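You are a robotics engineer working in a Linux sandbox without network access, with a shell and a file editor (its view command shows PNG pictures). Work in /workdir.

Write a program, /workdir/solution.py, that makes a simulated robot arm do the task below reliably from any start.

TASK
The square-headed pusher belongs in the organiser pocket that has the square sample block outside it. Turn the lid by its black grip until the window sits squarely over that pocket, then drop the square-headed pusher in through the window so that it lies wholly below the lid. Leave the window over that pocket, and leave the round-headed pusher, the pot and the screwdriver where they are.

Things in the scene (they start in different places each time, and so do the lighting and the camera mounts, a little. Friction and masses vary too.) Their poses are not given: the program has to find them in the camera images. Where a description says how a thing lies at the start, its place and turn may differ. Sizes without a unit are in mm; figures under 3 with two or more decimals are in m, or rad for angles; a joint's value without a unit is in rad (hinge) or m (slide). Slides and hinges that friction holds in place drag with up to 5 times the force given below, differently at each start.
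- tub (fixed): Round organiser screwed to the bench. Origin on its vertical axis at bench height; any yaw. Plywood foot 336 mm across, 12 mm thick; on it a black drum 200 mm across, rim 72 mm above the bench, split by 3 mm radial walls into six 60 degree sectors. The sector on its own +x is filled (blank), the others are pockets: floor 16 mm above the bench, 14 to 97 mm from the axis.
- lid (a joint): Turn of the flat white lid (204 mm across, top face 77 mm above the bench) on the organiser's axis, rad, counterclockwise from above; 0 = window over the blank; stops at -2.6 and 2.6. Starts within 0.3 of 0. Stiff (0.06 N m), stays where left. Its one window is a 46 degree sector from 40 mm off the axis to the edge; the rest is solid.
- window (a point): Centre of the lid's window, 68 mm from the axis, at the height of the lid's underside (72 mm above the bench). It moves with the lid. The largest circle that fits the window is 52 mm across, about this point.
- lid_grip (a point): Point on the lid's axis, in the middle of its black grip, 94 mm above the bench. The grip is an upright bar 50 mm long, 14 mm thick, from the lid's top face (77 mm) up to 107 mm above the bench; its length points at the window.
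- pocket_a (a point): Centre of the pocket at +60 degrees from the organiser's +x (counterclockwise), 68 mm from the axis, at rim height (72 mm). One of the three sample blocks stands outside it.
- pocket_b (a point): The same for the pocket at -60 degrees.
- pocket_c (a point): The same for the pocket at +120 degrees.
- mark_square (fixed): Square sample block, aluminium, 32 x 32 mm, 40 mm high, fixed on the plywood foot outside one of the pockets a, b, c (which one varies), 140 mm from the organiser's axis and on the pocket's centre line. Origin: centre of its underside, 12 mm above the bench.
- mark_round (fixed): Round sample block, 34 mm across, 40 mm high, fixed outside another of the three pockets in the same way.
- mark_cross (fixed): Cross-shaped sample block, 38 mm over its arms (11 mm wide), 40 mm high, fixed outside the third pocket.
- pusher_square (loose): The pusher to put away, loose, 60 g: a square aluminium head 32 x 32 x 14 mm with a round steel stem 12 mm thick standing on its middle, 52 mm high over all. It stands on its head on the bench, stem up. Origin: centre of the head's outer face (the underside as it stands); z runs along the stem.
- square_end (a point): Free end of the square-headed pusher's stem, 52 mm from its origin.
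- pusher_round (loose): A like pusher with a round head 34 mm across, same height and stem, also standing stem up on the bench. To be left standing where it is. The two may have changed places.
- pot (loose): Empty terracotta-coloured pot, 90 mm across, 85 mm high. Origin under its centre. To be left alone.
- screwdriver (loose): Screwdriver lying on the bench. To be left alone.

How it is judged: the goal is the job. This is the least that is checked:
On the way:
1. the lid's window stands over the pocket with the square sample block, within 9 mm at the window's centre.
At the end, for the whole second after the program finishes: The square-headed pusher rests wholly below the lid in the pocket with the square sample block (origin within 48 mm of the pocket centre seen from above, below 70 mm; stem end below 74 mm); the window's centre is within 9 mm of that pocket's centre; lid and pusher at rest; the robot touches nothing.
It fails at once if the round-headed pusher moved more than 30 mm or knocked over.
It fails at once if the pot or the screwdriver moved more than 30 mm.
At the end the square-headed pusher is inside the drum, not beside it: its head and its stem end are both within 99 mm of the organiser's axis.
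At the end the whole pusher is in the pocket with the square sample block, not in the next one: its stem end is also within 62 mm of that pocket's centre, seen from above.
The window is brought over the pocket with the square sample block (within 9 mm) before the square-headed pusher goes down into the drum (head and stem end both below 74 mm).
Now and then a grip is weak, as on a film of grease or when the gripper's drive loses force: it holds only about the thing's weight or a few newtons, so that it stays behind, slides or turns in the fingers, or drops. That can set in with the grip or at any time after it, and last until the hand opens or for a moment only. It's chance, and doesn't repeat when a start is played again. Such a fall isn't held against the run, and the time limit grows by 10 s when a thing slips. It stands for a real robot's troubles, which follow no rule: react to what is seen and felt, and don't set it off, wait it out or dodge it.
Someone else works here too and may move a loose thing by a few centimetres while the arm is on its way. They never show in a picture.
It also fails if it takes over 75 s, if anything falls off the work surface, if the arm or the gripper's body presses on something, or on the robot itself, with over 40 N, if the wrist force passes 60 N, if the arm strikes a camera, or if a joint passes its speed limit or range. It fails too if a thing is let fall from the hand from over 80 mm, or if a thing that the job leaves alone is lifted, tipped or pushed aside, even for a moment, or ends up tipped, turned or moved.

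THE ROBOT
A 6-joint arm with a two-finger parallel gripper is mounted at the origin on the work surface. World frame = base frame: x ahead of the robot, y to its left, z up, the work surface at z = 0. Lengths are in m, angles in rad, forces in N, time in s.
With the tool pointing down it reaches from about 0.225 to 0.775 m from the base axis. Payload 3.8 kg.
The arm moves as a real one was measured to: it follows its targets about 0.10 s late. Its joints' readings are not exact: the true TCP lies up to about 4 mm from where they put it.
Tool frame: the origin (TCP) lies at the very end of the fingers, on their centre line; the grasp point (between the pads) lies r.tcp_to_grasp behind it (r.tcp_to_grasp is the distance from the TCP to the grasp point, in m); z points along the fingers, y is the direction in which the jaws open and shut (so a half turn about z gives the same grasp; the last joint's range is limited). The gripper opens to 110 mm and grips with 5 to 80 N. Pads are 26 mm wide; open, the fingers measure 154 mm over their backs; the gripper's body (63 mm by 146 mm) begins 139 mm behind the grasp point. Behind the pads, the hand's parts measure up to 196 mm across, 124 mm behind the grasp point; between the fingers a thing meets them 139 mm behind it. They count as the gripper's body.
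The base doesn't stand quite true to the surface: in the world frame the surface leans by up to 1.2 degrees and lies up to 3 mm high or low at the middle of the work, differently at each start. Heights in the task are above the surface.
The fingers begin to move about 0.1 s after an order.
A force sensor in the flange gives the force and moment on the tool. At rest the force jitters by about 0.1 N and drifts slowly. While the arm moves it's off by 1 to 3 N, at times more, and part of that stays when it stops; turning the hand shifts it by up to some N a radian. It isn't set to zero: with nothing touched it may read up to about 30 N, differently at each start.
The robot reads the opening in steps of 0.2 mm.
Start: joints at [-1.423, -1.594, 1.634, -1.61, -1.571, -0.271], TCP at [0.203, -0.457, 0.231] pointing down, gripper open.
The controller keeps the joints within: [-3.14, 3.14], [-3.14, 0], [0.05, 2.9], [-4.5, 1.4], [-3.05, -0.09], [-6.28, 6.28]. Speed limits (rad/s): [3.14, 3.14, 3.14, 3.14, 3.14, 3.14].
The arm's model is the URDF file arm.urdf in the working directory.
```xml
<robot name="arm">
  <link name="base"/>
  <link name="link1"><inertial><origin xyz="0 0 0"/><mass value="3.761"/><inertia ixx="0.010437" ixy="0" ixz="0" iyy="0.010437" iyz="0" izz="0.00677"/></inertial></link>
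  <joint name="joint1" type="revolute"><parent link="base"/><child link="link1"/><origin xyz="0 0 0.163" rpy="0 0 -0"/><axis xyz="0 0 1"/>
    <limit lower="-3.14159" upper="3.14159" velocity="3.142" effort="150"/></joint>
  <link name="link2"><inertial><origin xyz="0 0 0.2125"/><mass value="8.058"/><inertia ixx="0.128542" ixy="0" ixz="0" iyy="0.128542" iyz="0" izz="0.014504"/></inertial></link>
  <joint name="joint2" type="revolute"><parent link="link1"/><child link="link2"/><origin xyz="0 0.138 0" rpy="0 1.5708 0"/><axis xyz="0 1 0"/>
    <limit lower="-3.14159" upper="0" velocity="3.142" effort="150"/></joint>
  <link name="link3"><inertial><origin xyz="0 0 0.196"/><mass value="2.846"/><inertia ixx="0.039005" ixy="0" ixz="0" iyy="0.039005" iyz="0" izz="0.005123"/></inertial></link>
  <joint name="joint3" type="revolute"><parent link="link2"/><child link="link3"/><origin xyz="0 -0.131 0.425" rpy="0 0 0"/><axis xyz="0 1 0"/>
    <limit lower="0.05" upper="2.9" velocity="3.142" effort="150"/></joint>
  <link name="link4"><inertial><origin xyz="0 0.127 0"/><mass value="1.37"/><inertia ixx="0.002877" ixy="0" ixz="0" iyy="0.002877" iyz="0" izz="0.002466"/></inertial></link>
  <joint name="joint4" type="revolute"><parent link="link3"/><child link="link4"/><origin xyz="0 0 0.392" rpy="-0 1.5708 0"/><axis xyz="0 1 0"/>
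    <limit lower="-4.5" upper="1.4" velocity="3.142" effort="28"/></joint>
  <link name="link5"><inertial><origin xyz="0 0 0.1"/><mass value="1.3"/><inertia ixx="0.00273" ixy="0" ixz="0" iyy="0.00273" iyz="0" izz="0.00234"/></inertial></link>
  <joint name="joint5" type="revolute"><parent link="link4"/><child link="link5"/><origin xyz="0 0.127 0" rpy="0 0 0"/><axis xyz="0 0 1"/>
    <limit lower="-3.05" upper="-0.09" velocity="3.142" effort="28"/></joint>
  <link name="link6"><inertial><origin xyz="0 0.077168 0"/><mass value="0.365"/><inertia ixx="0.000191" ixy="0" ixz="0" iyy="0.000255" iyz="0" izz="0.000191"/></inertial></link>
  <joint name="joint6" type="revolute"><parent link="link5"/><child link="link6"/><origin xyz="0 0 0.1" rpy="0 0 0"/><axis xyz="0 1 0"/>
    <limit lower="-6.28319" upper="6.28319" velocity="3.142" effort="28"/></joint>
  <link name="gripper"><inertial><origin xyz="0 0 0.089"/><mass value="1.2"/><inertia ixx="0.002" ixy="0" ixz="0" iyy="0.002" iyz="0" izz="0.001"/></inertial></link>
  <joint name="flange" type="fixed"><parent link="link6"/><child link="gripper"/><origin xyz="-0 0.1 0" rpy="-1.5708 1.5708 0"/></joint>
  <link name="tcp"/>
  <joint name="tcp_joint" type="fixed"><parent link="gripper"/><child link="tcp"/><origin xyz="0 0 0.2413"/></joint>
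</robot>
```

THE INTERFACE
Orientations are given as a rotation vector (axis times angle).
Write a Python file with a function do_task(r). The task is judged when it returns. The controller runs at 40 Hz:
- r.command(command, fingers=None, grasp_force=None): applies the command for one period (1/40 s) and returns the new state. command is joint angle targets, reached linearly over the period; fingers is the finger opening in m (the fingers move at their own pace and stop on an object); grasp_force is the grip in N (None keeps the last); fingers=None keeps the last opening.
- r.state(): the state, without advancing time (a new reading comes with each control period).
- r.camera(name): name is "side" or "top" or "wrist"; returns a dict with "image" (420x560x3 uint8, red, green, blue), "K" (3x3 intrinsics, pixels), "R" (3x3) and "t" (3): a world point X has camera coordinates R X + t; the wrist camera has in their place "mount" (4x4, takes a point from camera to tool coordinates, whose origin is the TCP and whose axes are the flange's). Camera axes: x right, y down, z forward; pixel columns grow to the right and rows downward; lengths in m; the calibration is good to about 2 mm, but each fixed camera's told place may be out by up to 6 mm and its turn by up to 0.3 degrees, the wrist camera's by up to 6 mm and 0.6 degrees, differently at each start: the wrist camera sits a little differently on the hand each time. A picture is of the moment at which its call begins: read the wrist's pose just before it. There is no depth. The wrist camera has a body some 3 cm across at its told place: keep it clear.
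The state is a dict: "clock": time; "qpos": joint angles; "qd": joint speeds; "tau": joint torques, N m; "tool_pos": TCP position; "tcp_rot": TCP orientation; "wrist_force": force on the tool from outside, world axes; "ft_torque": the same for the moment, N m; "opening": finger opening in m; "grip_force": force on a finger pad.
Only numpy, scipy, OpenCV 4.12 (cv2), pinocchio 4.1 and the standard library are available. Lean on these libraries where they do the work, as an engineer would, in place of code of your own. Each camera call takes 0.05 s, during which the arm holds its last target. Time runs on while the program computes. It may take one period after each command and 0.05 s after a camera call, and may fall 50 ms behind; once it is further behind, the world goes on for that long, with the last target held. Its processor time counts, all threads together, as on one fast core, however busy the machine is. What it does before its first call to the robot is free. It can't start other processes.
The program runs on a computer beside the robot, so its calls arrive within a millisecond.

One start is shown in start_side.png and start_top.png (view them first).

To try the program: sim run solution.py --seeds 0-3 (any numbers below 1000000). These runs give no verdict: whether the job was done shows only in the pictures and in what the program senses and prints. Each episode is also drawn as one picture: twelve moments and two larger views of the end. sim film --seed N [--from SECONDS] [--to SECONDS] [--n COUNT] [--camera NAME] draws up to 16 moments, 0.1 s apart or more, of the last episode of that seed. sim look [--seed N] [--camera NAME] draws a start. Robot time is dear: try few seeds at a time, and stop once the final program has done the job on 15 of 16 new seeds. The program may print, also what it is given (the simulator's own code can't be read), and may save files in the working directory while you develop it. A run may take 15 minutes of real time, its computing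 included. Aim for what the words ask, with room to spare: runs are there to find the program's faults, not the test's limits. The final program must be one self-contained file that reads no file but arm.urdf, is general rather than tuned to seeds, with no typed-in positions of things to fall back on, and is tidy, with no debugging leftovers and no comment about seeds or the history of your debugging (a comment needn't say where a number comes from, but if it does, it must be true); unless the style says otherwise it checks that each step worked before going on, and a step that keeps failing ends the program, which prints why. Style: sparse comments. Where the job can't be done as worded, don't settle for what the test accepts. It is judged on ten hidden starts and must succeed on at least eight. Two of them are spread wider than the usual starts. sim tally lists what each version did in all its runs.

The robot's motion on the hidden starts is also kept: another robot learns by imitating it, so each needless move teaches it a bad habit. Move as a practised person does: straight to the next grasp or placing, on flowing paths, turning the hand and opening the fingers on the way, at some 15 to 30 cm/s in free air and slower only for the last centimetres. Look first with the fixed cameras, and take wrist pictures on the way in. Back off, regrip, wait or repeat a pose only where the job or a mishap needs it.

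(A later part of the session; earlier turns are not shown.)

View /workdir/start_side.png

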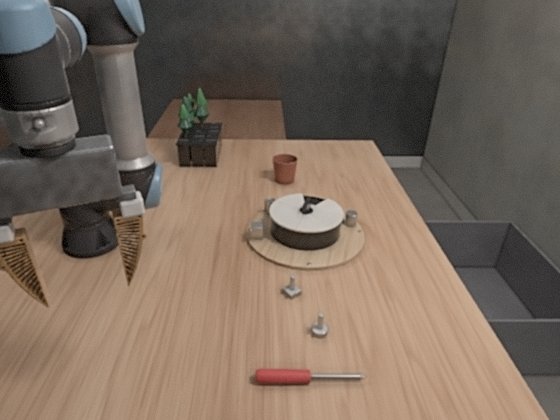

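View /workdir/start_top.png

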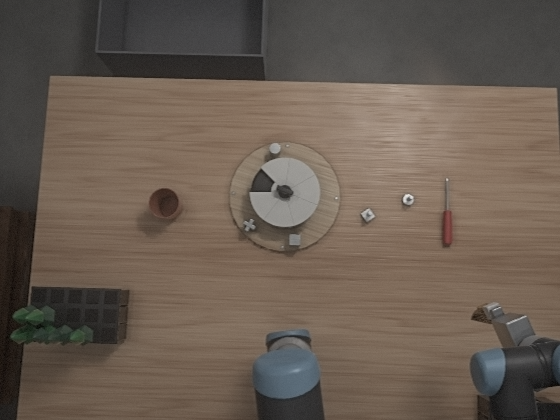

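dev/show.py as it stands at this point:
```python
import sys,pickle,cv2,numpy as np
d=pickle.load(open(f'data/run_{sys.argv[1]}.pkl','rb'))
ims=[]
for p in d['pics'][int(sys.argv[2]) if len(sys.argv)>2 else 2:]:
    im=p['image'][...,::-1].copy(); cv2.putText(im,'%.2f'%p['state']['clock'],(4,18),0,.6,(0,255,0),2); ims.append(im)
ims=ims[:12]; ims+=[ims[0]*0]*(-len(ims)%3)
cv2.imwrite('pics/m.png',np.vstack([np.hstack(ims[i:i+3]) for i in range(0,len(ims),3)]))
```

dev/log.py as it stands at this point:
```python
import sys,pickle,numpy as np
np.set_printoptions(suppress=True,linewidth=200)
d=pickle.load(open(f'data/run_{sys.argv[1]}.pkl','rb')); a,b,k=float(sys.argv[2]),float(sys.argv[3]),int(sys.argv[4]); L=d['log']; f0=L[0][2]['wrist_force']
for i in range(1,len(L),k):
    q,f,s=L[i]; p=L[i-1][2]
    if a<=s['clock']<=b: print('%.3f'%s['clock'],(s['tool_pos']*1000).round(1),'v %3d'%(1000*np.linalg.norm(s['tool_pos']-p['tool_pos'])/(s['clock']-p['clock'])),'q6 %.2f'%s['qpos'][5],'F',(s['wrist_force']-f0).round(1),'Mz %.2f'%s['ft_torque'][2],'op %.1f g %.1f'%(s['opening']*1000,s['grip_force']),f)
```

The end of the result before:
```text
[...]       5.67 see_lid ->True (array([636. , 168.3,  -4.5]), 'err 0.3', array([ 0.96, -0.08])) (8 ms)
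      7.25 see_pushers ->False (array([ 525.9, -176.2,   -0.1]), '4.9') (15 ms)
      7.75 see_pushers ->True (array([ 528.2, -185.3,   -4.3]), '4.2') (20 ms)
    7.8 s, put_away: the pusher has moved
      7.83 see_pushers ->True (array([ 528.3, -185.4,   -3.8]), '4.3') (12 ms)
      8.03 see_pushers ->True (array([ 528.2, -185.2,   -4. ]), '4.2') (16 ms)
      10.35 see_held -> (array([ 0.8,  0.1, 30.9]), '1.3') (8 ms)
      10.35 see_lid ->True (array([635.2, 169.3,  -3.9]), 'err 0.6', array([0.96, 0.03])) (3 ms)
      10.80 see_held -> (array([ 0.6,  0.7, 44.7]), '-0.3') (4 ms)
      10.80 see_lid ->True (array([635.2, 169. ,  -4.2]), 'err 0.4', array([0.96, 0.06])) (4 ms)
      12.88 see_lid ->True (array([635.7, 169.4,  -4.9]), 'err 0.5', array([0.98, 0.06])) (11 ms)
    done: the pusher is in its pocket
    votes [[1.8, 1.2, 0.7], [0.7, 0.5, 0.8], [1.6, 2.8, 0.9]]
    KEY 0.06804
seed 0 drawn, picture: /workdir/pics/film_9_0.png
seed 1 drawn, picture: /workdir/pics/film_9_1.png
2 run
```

```bash
cd /workdir; python3 dev/show.py 0.06804; python3 dev/log.py 0.06804 0 15 4
```

View /workdir/pics/m.png

View /workdir/pics/film_9_0.png

```text
0.150 [ 203.3 -456.8  231.1] v   0 q6 -0.27 F [ 0.  -0.4  0.1] Mz -0.01 op 110.5 g 0.0 None
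0.250 [ 203.7 -456.2  231. ] v  16 q6 -0.27 F [-0.6 -0.8 -0.5] Mz 0.00 op 110.5 g 0.0 None
0.350 [ 206.7 -451.8  230.4] v  79 q6 -0.27 F [-0.6 -1.2  0.5] Mz -0.02 op 110.5 g 0.0 None
0.450 [ 214.2 -440.8  229. ] v 168 q6 -0.26 F [-1.1 -1.2  0.8] Mz -0.02 op 110.5 g 0.0 None
0.550 [ 226.4 -422.9  226.8] v 241 q6 -0.24 F [-0.   0.4  1. ] Mz -0.00 op 110.5 g 0.0 None
0.650 [ 241.  -401.4  224.2] v 266 q6 -0.22 F [ 0.2  0.1 -0.9] Mz -0.00 op 110.5 g 0.0 None
0.750 [ 256.  -379.2  221.5] v 269 q6 -0.19 F [ 0.4  0.6 -2. ] Mz 0.01 op 110.5 g 0.0 None
0.850 [ 271.1 -357.   218.7] v 270 q6 -0.17 F [-0.5 -0.7 -0.1] Mz 0.00 op 110.5 g 0.0 None
0.950 [ 286.1 -334.8  215.9] v 270 q6 -0.13 F [0.3 0.2 0.1] Mz 0.02 op 110.5 g 0.0 None
1.050 [ 301.2 -312.5  213.2] v 269 q6 -0.10 F [-0.6 -0.5  0.8] Mz 0.02 op 110.5 g 0.0 None
1.150 [ 316.2 -290.3  210.4] v 269 q6 -0.06 F [-0.7 -0.5 -1.6] Mz 0.01 op 110.5 g 0.0 None
1.250 [ 331.3 -268.1  207.6] v 270 q6 -0.02 F [ 0.5 -0.1  0.6] Mz 0.01 op 110.5 g 0.0 None
1.350 [ 346.3 -245.8  204.8] v 269 q6 0.02 F [0.2 0.  0.4] Mz 0.01 op 110.5 g 0.0 None
1.450 [ 361.4 -223.6  202.1] v 270 q6 0.06 F [ 1.8  1.1 -0.6] Mz 0.02 op 110.5 g 0.0 None
1.550 [ 376.4 -201.3  199.3] v 269 q6 0.10 F [0.5 1.1 0.2] Mz 0.00 op 110.5 g 0.0 None
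1.650 [ 391.4 -179.1  196.5] v 269 q6 0.15 F [-0.1  1.6 -0.4] Mz 0.01 op 110.5 g 0.0 None
1.750 [ 406.4 -156.9  193.7] v 269 q6 0.19 F [ 0.1  0.6 -0.6] Mz 0.01 op 110.5 g 0.0 None
1.850 [ 421.5 -134.6  191. ] v 269 q6 0.24 F [1.3 1.1 2.1] Mz 0.01 op 110.5 g 0.0 None
1.950 [ 436.5 -112.4  188.2] v 269 q6 0.28 F [ 1.9  1.3 -0.5] Mz 0.03 op 110.5 g 0.0 None
2.050 [451.6 -90.2 185.5] v 269 q6 0.32 F [1.  0.7 0.1] Mz 0.00 op 110.5 g 0.0 None
2.150 [466.6 -67.9 182.7] v 269 q6 0.36 F [ 1.1  2.3 -0.5] Mz 0.01 op 110.5 g 0.0 None
2.250 [481.6 -45.7 179.9] v 270 q6 0.40 F [ 2.5  1.8 -0.5] Mz -0.01 op 110.5 g 0.0 None
2.350 [496.7 -23.4 177.2] v 269 q6 0.43 F [1.4 1.3 0.3] Mz 0.01 op 110.5 g 0.0 None
2.450 [511.7  -1.2 174.4] v 269 q6 0.46 F [ 1.  -0.   0.1] Mz 0.01 op 110.5 g 0.0 None
2.550 [526.7  21.1 171.6] v 270 q6 0.49 F [ 1.2  1.4 -0.5] Mz 0.02 op 110.5 g 0.0 None
2.650 [541.8  43.3 168.9] v 269 q6 0.52 F [1.5 1.3 1. ] Mz 0.03 op 110.5 g 0.0 None
2.750 [556.8  65.6 166.1] v 270 q6 0.54 F [1.5 0.8 1.2] Mz 0.01 op 110.5 g 0.0 None
2.900 [579.1  98.7 161.9] v 217 q6 0.58 F [-1.7 -1.3  0.4] Mz 0.00 op 110.5 g 0.0 None
3.000 [594.9 119.6 158.5] v 264 q6 0.59 F [-0.1  1.8  0.4] Mz 0.03 op 110.5 g 0.0 None
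3.100 [611.2 137.  152.7] v 233 q6 0.60 F [ 1.4  1.2 -0.5] Mz 0.04 op 110.5 g 0.0 None
3.200 [624.1 153.1 148.3] v 191 q6 0.61 F [ 3.2  2.3 -0.2] Mz 0.02 op 110.5 g 0.0 None
3.350 [633.8 167.3 136.9] v 104 q6 0.62 F [0.7 1.5 1.9] Mz 0.02 op 110.5 g 0.0 None
3.450 [635.4 169.3 123.9] v 148 q6 0.62 F [1.5 2.5 1.1] Mz 0.01 op 110.5 g 0.0 0.034
3.550 [635.7 169.3 109.1] v 147 q6 0.62 F [ 1.8  2.6 -0.2] Mz 0.00 op 93.6 g 0.0 0.034
3.650 [635.6 169.3  95.4] v 125 q6 0.61 F [ 1.1  1.9 -1.1] Mz 0.02 op 54.8 g 0.0 0.034
3.750 [635.5 169.2  86.5] v  65 q6 0.61 F [ 2.4  2.4 -1.1] Mz 0.01 op 36.4 g 0.0 0.034
3.850 [635.5 169.2  83.5] v  13 q6 0.61 F [ 1.4  2.5 -0.4] Mz 0.02 op 34.3 g 0.0 0.0
3.950 [635.7 169.2  83.2] v   1 q6 0.61 F [1.4 2.1 0.5] Mz 0.03 op 25.0 g 0.0 0.0
4.050 [635.9 169.7  83.3] v   0 q6 0.61 F [ 4.   5.4 -1.6] Mz 0.07 op 11.8 g 35.0 0.0
4.150 [635.9 169.7  83.3] v   0 q6 0.61 F [ 4.1  5.2 -1.3] Mz 0.02 op 11.8 g 35.0 0.0
4.250 [635.9 169.7  83.3] v   0 q6 0.60 F [ 3.7  4.5 -1.2] Mz -0.11 op 11.8 g 35.0 0.0
4.350 [635.9 169.6  83.3] v   0 q6 0.55 F [ 3.1  4.8 -0.5] Mz -0.13 op 11.8 g 35.0 0.0
4.450 [635.8 169.5  83.3] v   1 q6 0.46 F [2.7 3.4 0.3] Mz -0.12 op 11.8 g 35.0 0.0
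4.550 [635.8 169.4  83.3] v   1 q6 0.33 F [3.3 4.1 1. ] Mz -0.17 op 11.8 g 35.0 0.0
4.650 [635.7 169.2  83.2] v   1 q6 0.19 F [2.3 2.  0.8] Mz -0.15 op 11.8 g 35.0 0.0
4.750 [635.7 169.1  83.2] v   1 q6 0.06 F [1.8 2.5 1.5] Mz -0.15 op 11.8 g 35.0 0.0
4.850 [635.7 168.9  83.2] v   1 q6 -0.08 F [1.9 1.2 1. ] Mz -0.14 op 11.8 g 35.0 0.0
4.950 [635.8 168.7  83.2] v   1 q6 -0.22 F [ 1.   0.1 -0.3] Mz -0.15 op 11.8 g 35.0 0.0
5.050 [635.8 168.6  83.2] v   1 q6 -0.36 F [ 0.5  0.6 -0.3] Mz -0.16 op 11.8 g 35.1 0.0
5.150 [635.9 168.4  83.2] v   1 q6 -0.48 F [1.9 0.2 0.2] Mz -0.15 op 11.8 g 35.1 0.0
5.250 [635.9 168.3  83.2] v   0 q6 -0.56 F [ 1.7  0.7 -1.5] Mz -0.15 op 11.8 g 35.1 0.0
5.350 [636.  168.3  83.2] v   0 q6 -0.60 F [ 2.  -0.4 -0.7] Mz -0.14 op 11.8 g 35.1 0.0
5.450 [636.  168.3  83.2] v   0 q6 -0.61 F [ 1.9 -0.4 -0.6] Mz -0.13 op 11.8 g 35.1 0.0
5.550 [636.  168.3  83.2] v   0 q6 -0.61 F [ 2.  -0.2 -0.5] Mz -0.14 op 11.8 g 35.1 0.046
5.650 [635.8 169.2  83.2] v   4 q6 -0.61 F [-0.7  6.3  0. ] Mz -0.00 op 35.9 g 0.0 0.046
5.800 [635.7 169.3  83.3] v   1 q6 -0.61 F [-0.4  6.1  0.3] Mz -0.00 op 45.5 g 0.0 0.046
5.900 [635.5 169.3  85.3] v  40 q6 -0.61 F [-0.6  6.8 -1.3] Mz -0.02 op 45.9 g 0.0 0.046
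6.000 [635.4 169.3  94.4] v 122 q6 -0.61 F [-0.9  5.2 -1.1] Mz 0.00 op 45.9 g 0.0 0.046
6.100 [635.7 169.1 109.2] v 150 q6 -0.61 F [-0.2  7.2 -0.2] Mz -0.01 op 45.9 g 0.0 0.046
6.200 [635.1 166.5 120.6] v  96 q6 -0.61 F [-0.3  8.5  1.4] Mz -0.01 op 46.1 g 0.0 0.046
6.300 [632.  157.  124.2] v 134 q6 -0.61 F [ 1.   8.1 -0.1] Mz -0.03 op 46.1 g 0.0 0.046
6.400 [626.2 139.1 124.5] v 217 q6 -0.61 F [0.7 8.8 0.6] Mz -0.01 op 46.1 g 0.0 0.046
6.500 [618.7 115.2 124.5] v 262 q6 -0.61 F [ 0.8  6.  -0.5] Mz 0.00 op 46.1 g 0.0 0.046
6.600 [610.6  89.7 124.5] v 269 q6 -0.61 F [ 0.7  6.6 -0.8] Mz 0.01 op 46.1 g 0.0 0.046
6.700 [602.4  63.9 124.6] v 270 q6 -0.61 F [-1.   3.9  0.8] Mz 0.02 op 46.1 g 0.0 0.046
6.800 [594.3  38.2 124.6] v 270 q6 -0.61 F [ 0.6  6.8 -1.6] Mz 0.01 op 46.1 g 0.0 0.046
6.900 [586.1  12.5 124.6] v 270 q6 -0.61 F [ 1.4  5.8 -0.9] Mz 0.00 op 46.1 g 0.0 0.046
7.000 [577.9 -13.3 124.6] v 269 q6 -0.62 F [ 1.   5.4 -0. ] Mz 0.01 op 46.1 g 0.0 0.046
7.100 [569.7 -39.  124.6] v 269 q6 -0.62 F [0.4 6.1 0.6] Mz 0.00 op 46.1 g 0.0 0.046
7.200 [561.5 -64.7 124.5] v 269 q6 -0.63 F [ 0.3  5.7 -0.5] Mz 0.01 op 46.1 g 0.0 0.046
7.350 [ 549.4 -103.   124.5] v 217 q6 -0.64 F [1.2 8.2 0. ] Mz 0.03 op 46.1 g 0.0 0.046
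7.450 [ 541.3 -128.5  124.3] v 271 q6 -0.64 F [1.8 4.8 2. ] Mz 0.01 op 46.1 g 0.0 0.046
7.550 [ 534.1 -151.5  121. ] v 223 q6 -0.65 F [0.7 2.7 1.2] Mz 0.02 op 46.1 g 0.0 0.046
7.650 [ 529.1 -167.2  111.7] v 174 q6 -0.65 F [0.7 2.3 1.2] Mz 0.02 op 46.1 g 0.0 0.046
7.750 [ 526.7 -174.5   97.9] v 153 q6 -0.65 F [0.8 2.4 2. ] Mz 0.01 op 46.1 g 0.0 0.046
7.950 [ 525.9 -177.4   72.8] v  53 q6 -0.65 F [ 2.1  5.2 -1.6] Mz 0.03 op 46.1 g 0.0 0.046
8.100 [ 528.1 -184.5   78.5] v  68 q6 -0.65 F [1.4 3.9 1.3] Mz 0.02 op 46.1 g 0.0 0.046
8.200 [ 528.5 -185.4   79. ] v  17 q6 -0.65 F [1.7 5.3 0.7] Mz 0.01 op 46.1 g 0.0 0.046
8.300 [ 528.5 -185.5   73.1] v  84 q6 -0.65 F [1.1 4.6 2.2] Mz 0.03 op 46.1 g 0.0 0.046
8.400 [ 528.5 -185.4   61. ] v 137 q6 -0.65 F [2.1 4.6 1.1] Mz 0.01 op 46.1 g 0.0 0.046
8.500 [ 528.3 -185.3   46.3] v 147 q6 -0.65 F [1.8 4.4 0. ] Mz 0.02 op 46.1 g 0.0 0.046
8.600 [ 528.1 -185.2   33.5] v 110 q6 -0.65 F [ 1.   5.6 -0.9] Mz 0.00 op 46.1 g 0.0 0.046
8.700 [ 528.  -185.1   26.7] v  41 q6 -0.65 F [ 1.4  4.1 -0.6] Mz 0.02 op 46.1 g 0.0 0.046
8.800 [ 528.1 -185.2   25.1] v   5 q6 -0.65 F [1.4 4.8 0. ] Mz 0.00 op 46.1 g 0.0 0.0
8.900 [ 528.2 -185.2   25. ] v   0 q6 -0.65 F [1.4 4.7 0.9] Mz 0.01 op 20.1 g 0.0 0.0
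9.000 [ 528.2 -185.2   25. ] v   0 q6 -0.65 F [1.3 4.6 0.6] Mz 0.02 op 9.3 g 20.0 0.0
9.100 [ 528.1 -185.2   25.1] v   3 q6 -0.65 F [ 1.1  4.5 -0.6] Mz 0.02 op 9.3 g 20.0 0.0
9.200 [ 528.  -185.1   27.5] v  44 q6 -0.65 F [ 1.9  4.7 -1.3] Mz 0.01 op 9.3 g 20.0 0.0
9.300 [ 527.8 -185.    37.1] v 129 q6 -0.65 F [ 2.1  5.1 -2.7] Mz -0.00 op 9.3 g 20.0 0.0
9.400 [ 527.9 -185.1   55.8] v 217 q6 -0.65 F [ 0.9  4.9 -3.3] Mz 0.02 op 9.3 g 20.0 0.0
9.500 [ 528.3 -185.2   80.6] v 257 q6 -0.65 F [ 1.2  4.2 -1.3] Mz 0.02 op 9.3 g 20.0 0.0
9.600 [ 528.7 -183.9  104.7] v 223 q6 -0.65 F [1.1 4.  0.5] Mz 0.02 op 9.3 g 20.0 0.0
9.700 [ 530.  -176.9  121.7] v 169 q6 -0.61 F [1.5 2.6 1.2] Mz 0.02 op 9.3 g 20.0 0.0
9.800 [ 532.7 -161.2  129.6] v 197 q6 -0.53 F [1.2 1.6 2.1] Mz 0.01 op 9.3 g 20.0 0.0
9.900 [ 536.5 -138.   131.3] v 254 q6 -0.42 F [ 1.1  2.6 -0.6] Mz 0.02 op 9.3 g 20.0 0.0
10.000 [ 540.8 -111.8  131.4] v 269 q6 -0.29 F [ 2.7  3.7 -0.8] Mz 0.01 op 9.3 g 20.0 0.0
10.100 [545.3 -85.2 131.4] v 270 q6 -0.16 F [ 3.   2.7 -0.6] Mz 0.03 op 9.3 g 20.0 0.0
10.200 [549.8 -58.6 131.4] v 269 q6 -0.02 F [1.8 2.7 0.2] Mz 0.03 op 9.3 g 20.0 0.0
10.300 [554.3 -32.  131.4] v 270 q6 0.11 F [ 3.6  0.9 -0.9] Mz 0.01 op 9.3 g 20.0 0.0
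10.450 [561.    7.7 131.4] v 217 q6 0.31 F [ 1.  -2.5  1.1] Mz 0.02 op 9.3 g 20.0 0.0
10.550 [565.4  34.3 131.9] v 279 q6 0.44 F [ 1.5  0.  -1.6] Mz 0.02 op 9.3 g 20.0 0.0
10.650 [569.7  61.5 133.3] v 273 q6 0.56 F [ 1.7  1.  -1.2] Mz 0.01 op 9.3 g 20.0 0.0
10.750 [573.9  87.4 133.9] v 250 q6 0.69 F [ 1.   1.9 -1.7] Mz 0.01 op 9.3 g 20.0 0.0
10.900 [578.5 115.5 133. ] v 118 q6 0.82 F [0.8 0.6 1. ] Mz 0.01 op 9.3 g 20.0 0.0
11.000 [579.7 123.5 129.4] v  65 q6 0.87 F [ 1.3  0.9 -1.2] Mz 0.01 op 9.3 g 20.0 0.0
11.100 [579.8 125.2 127.1] v  20 q6 0.89 F [ 0.5  0.7 -0.1] Mz 0.01 op 9.3 g 20.0 0.0
11.200 [580.  125.2 121.9] v  73 q6 0.90 F [0.4 0.3 0.8] Mz 0.01 op 9.3 g 20.0 0.0
11.300 [579.8 125.1 112.6] v  98 q6 0.90 F [ 0.7  1.1 -0.4] Mz -0.01 op 9.3 g 20.0 0.0
11.400 [579.8 125.1 102.6] v 100 q6 0.90 F [ 1.   0.3 -0.7] Mz 0.01 op 9.3 g 20.0 0.0
11.500 [579.7 125.1  92.6] v  99 q6 0.90 F [ 0.7  0.5 -0.5] Mz -0.00 op 9.3 g 20.0 0.0
11.600 [579.7 125.1  82.6] v 100 q6 0.90 F [-0.1  0.9 -0.7] Mz 0.01 op 9.3 g 20.0 0.0
11.700 [579.7 125.1  72.9] v  92 q6 0.90 F [ 0.2  0.6 -1.6] Mz 0.01 op 9.3 g 20.0 0.0
11.800 [579.5 125.1  66. ] v  52 q6 0.90 F [ 0.5  0.5 -1.3] Mz 0.02 op 9.3 g 20.0 0.0
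11.900 [579.6 125.1  63.6] v  10 q6 0.90 F [ 0.9  0.4 -0.5] Mz 0.01 op 9.3 g 20.0 0.019
12.000 [579.7 125.1  63.4] v   1 q6 0.90 F [ 1.3 -0.3  0.1] Mz 0.01 op 15.0 g 0.0 0.019
12.100 [579.8 125.1  63.5] v   1 q6 0.90 F [1.2 0.2 0.2] Mz 0.00 op 18.5 g 0.0 0.019
12.200 [579.7 125.1  64.2] v  15 q6 0.90 F [ 1.   0.7 -0.5] Mz 0.00 op 18.9 g 0.0 0.019
12.300 [579.5 125.1  69.1] v  73 q6 0.90 F [ 1.3  0.7 -0.3] Mz 0.01 op 18.9 g 0.0 0.019
12.400 [579.6 125.1  80.4] v 132 q6 0.90 F [ 1.2  0.1 -0.1] Mz 0.01 op 18.9 g 0.0 0.019
12.500 [579.8 125.1  94.9] v 148 q6 0.90 F [0.2 0.9 0.9] Mz 0.02 op 18.9 g 0.0 0.019
12.600 [579.9 125.1 109.1] v 132 q6 0.90 F [0.5 1.1 0.9] Mz 0.01 op 18.9 g 0.0 0.046
12.700 [580.1 125.1 118.9] v  73 q6 0.90 F [0.4 0.6 1.6] Mz 0.02 op 39.6 g 0.0 0.046
12.800 [580.  125.1 122.4] v  16 q6 0.90 F [ 0.6  0.7 -0. ] Mz 0.01 op 45.3 g 0.0 0.046
```

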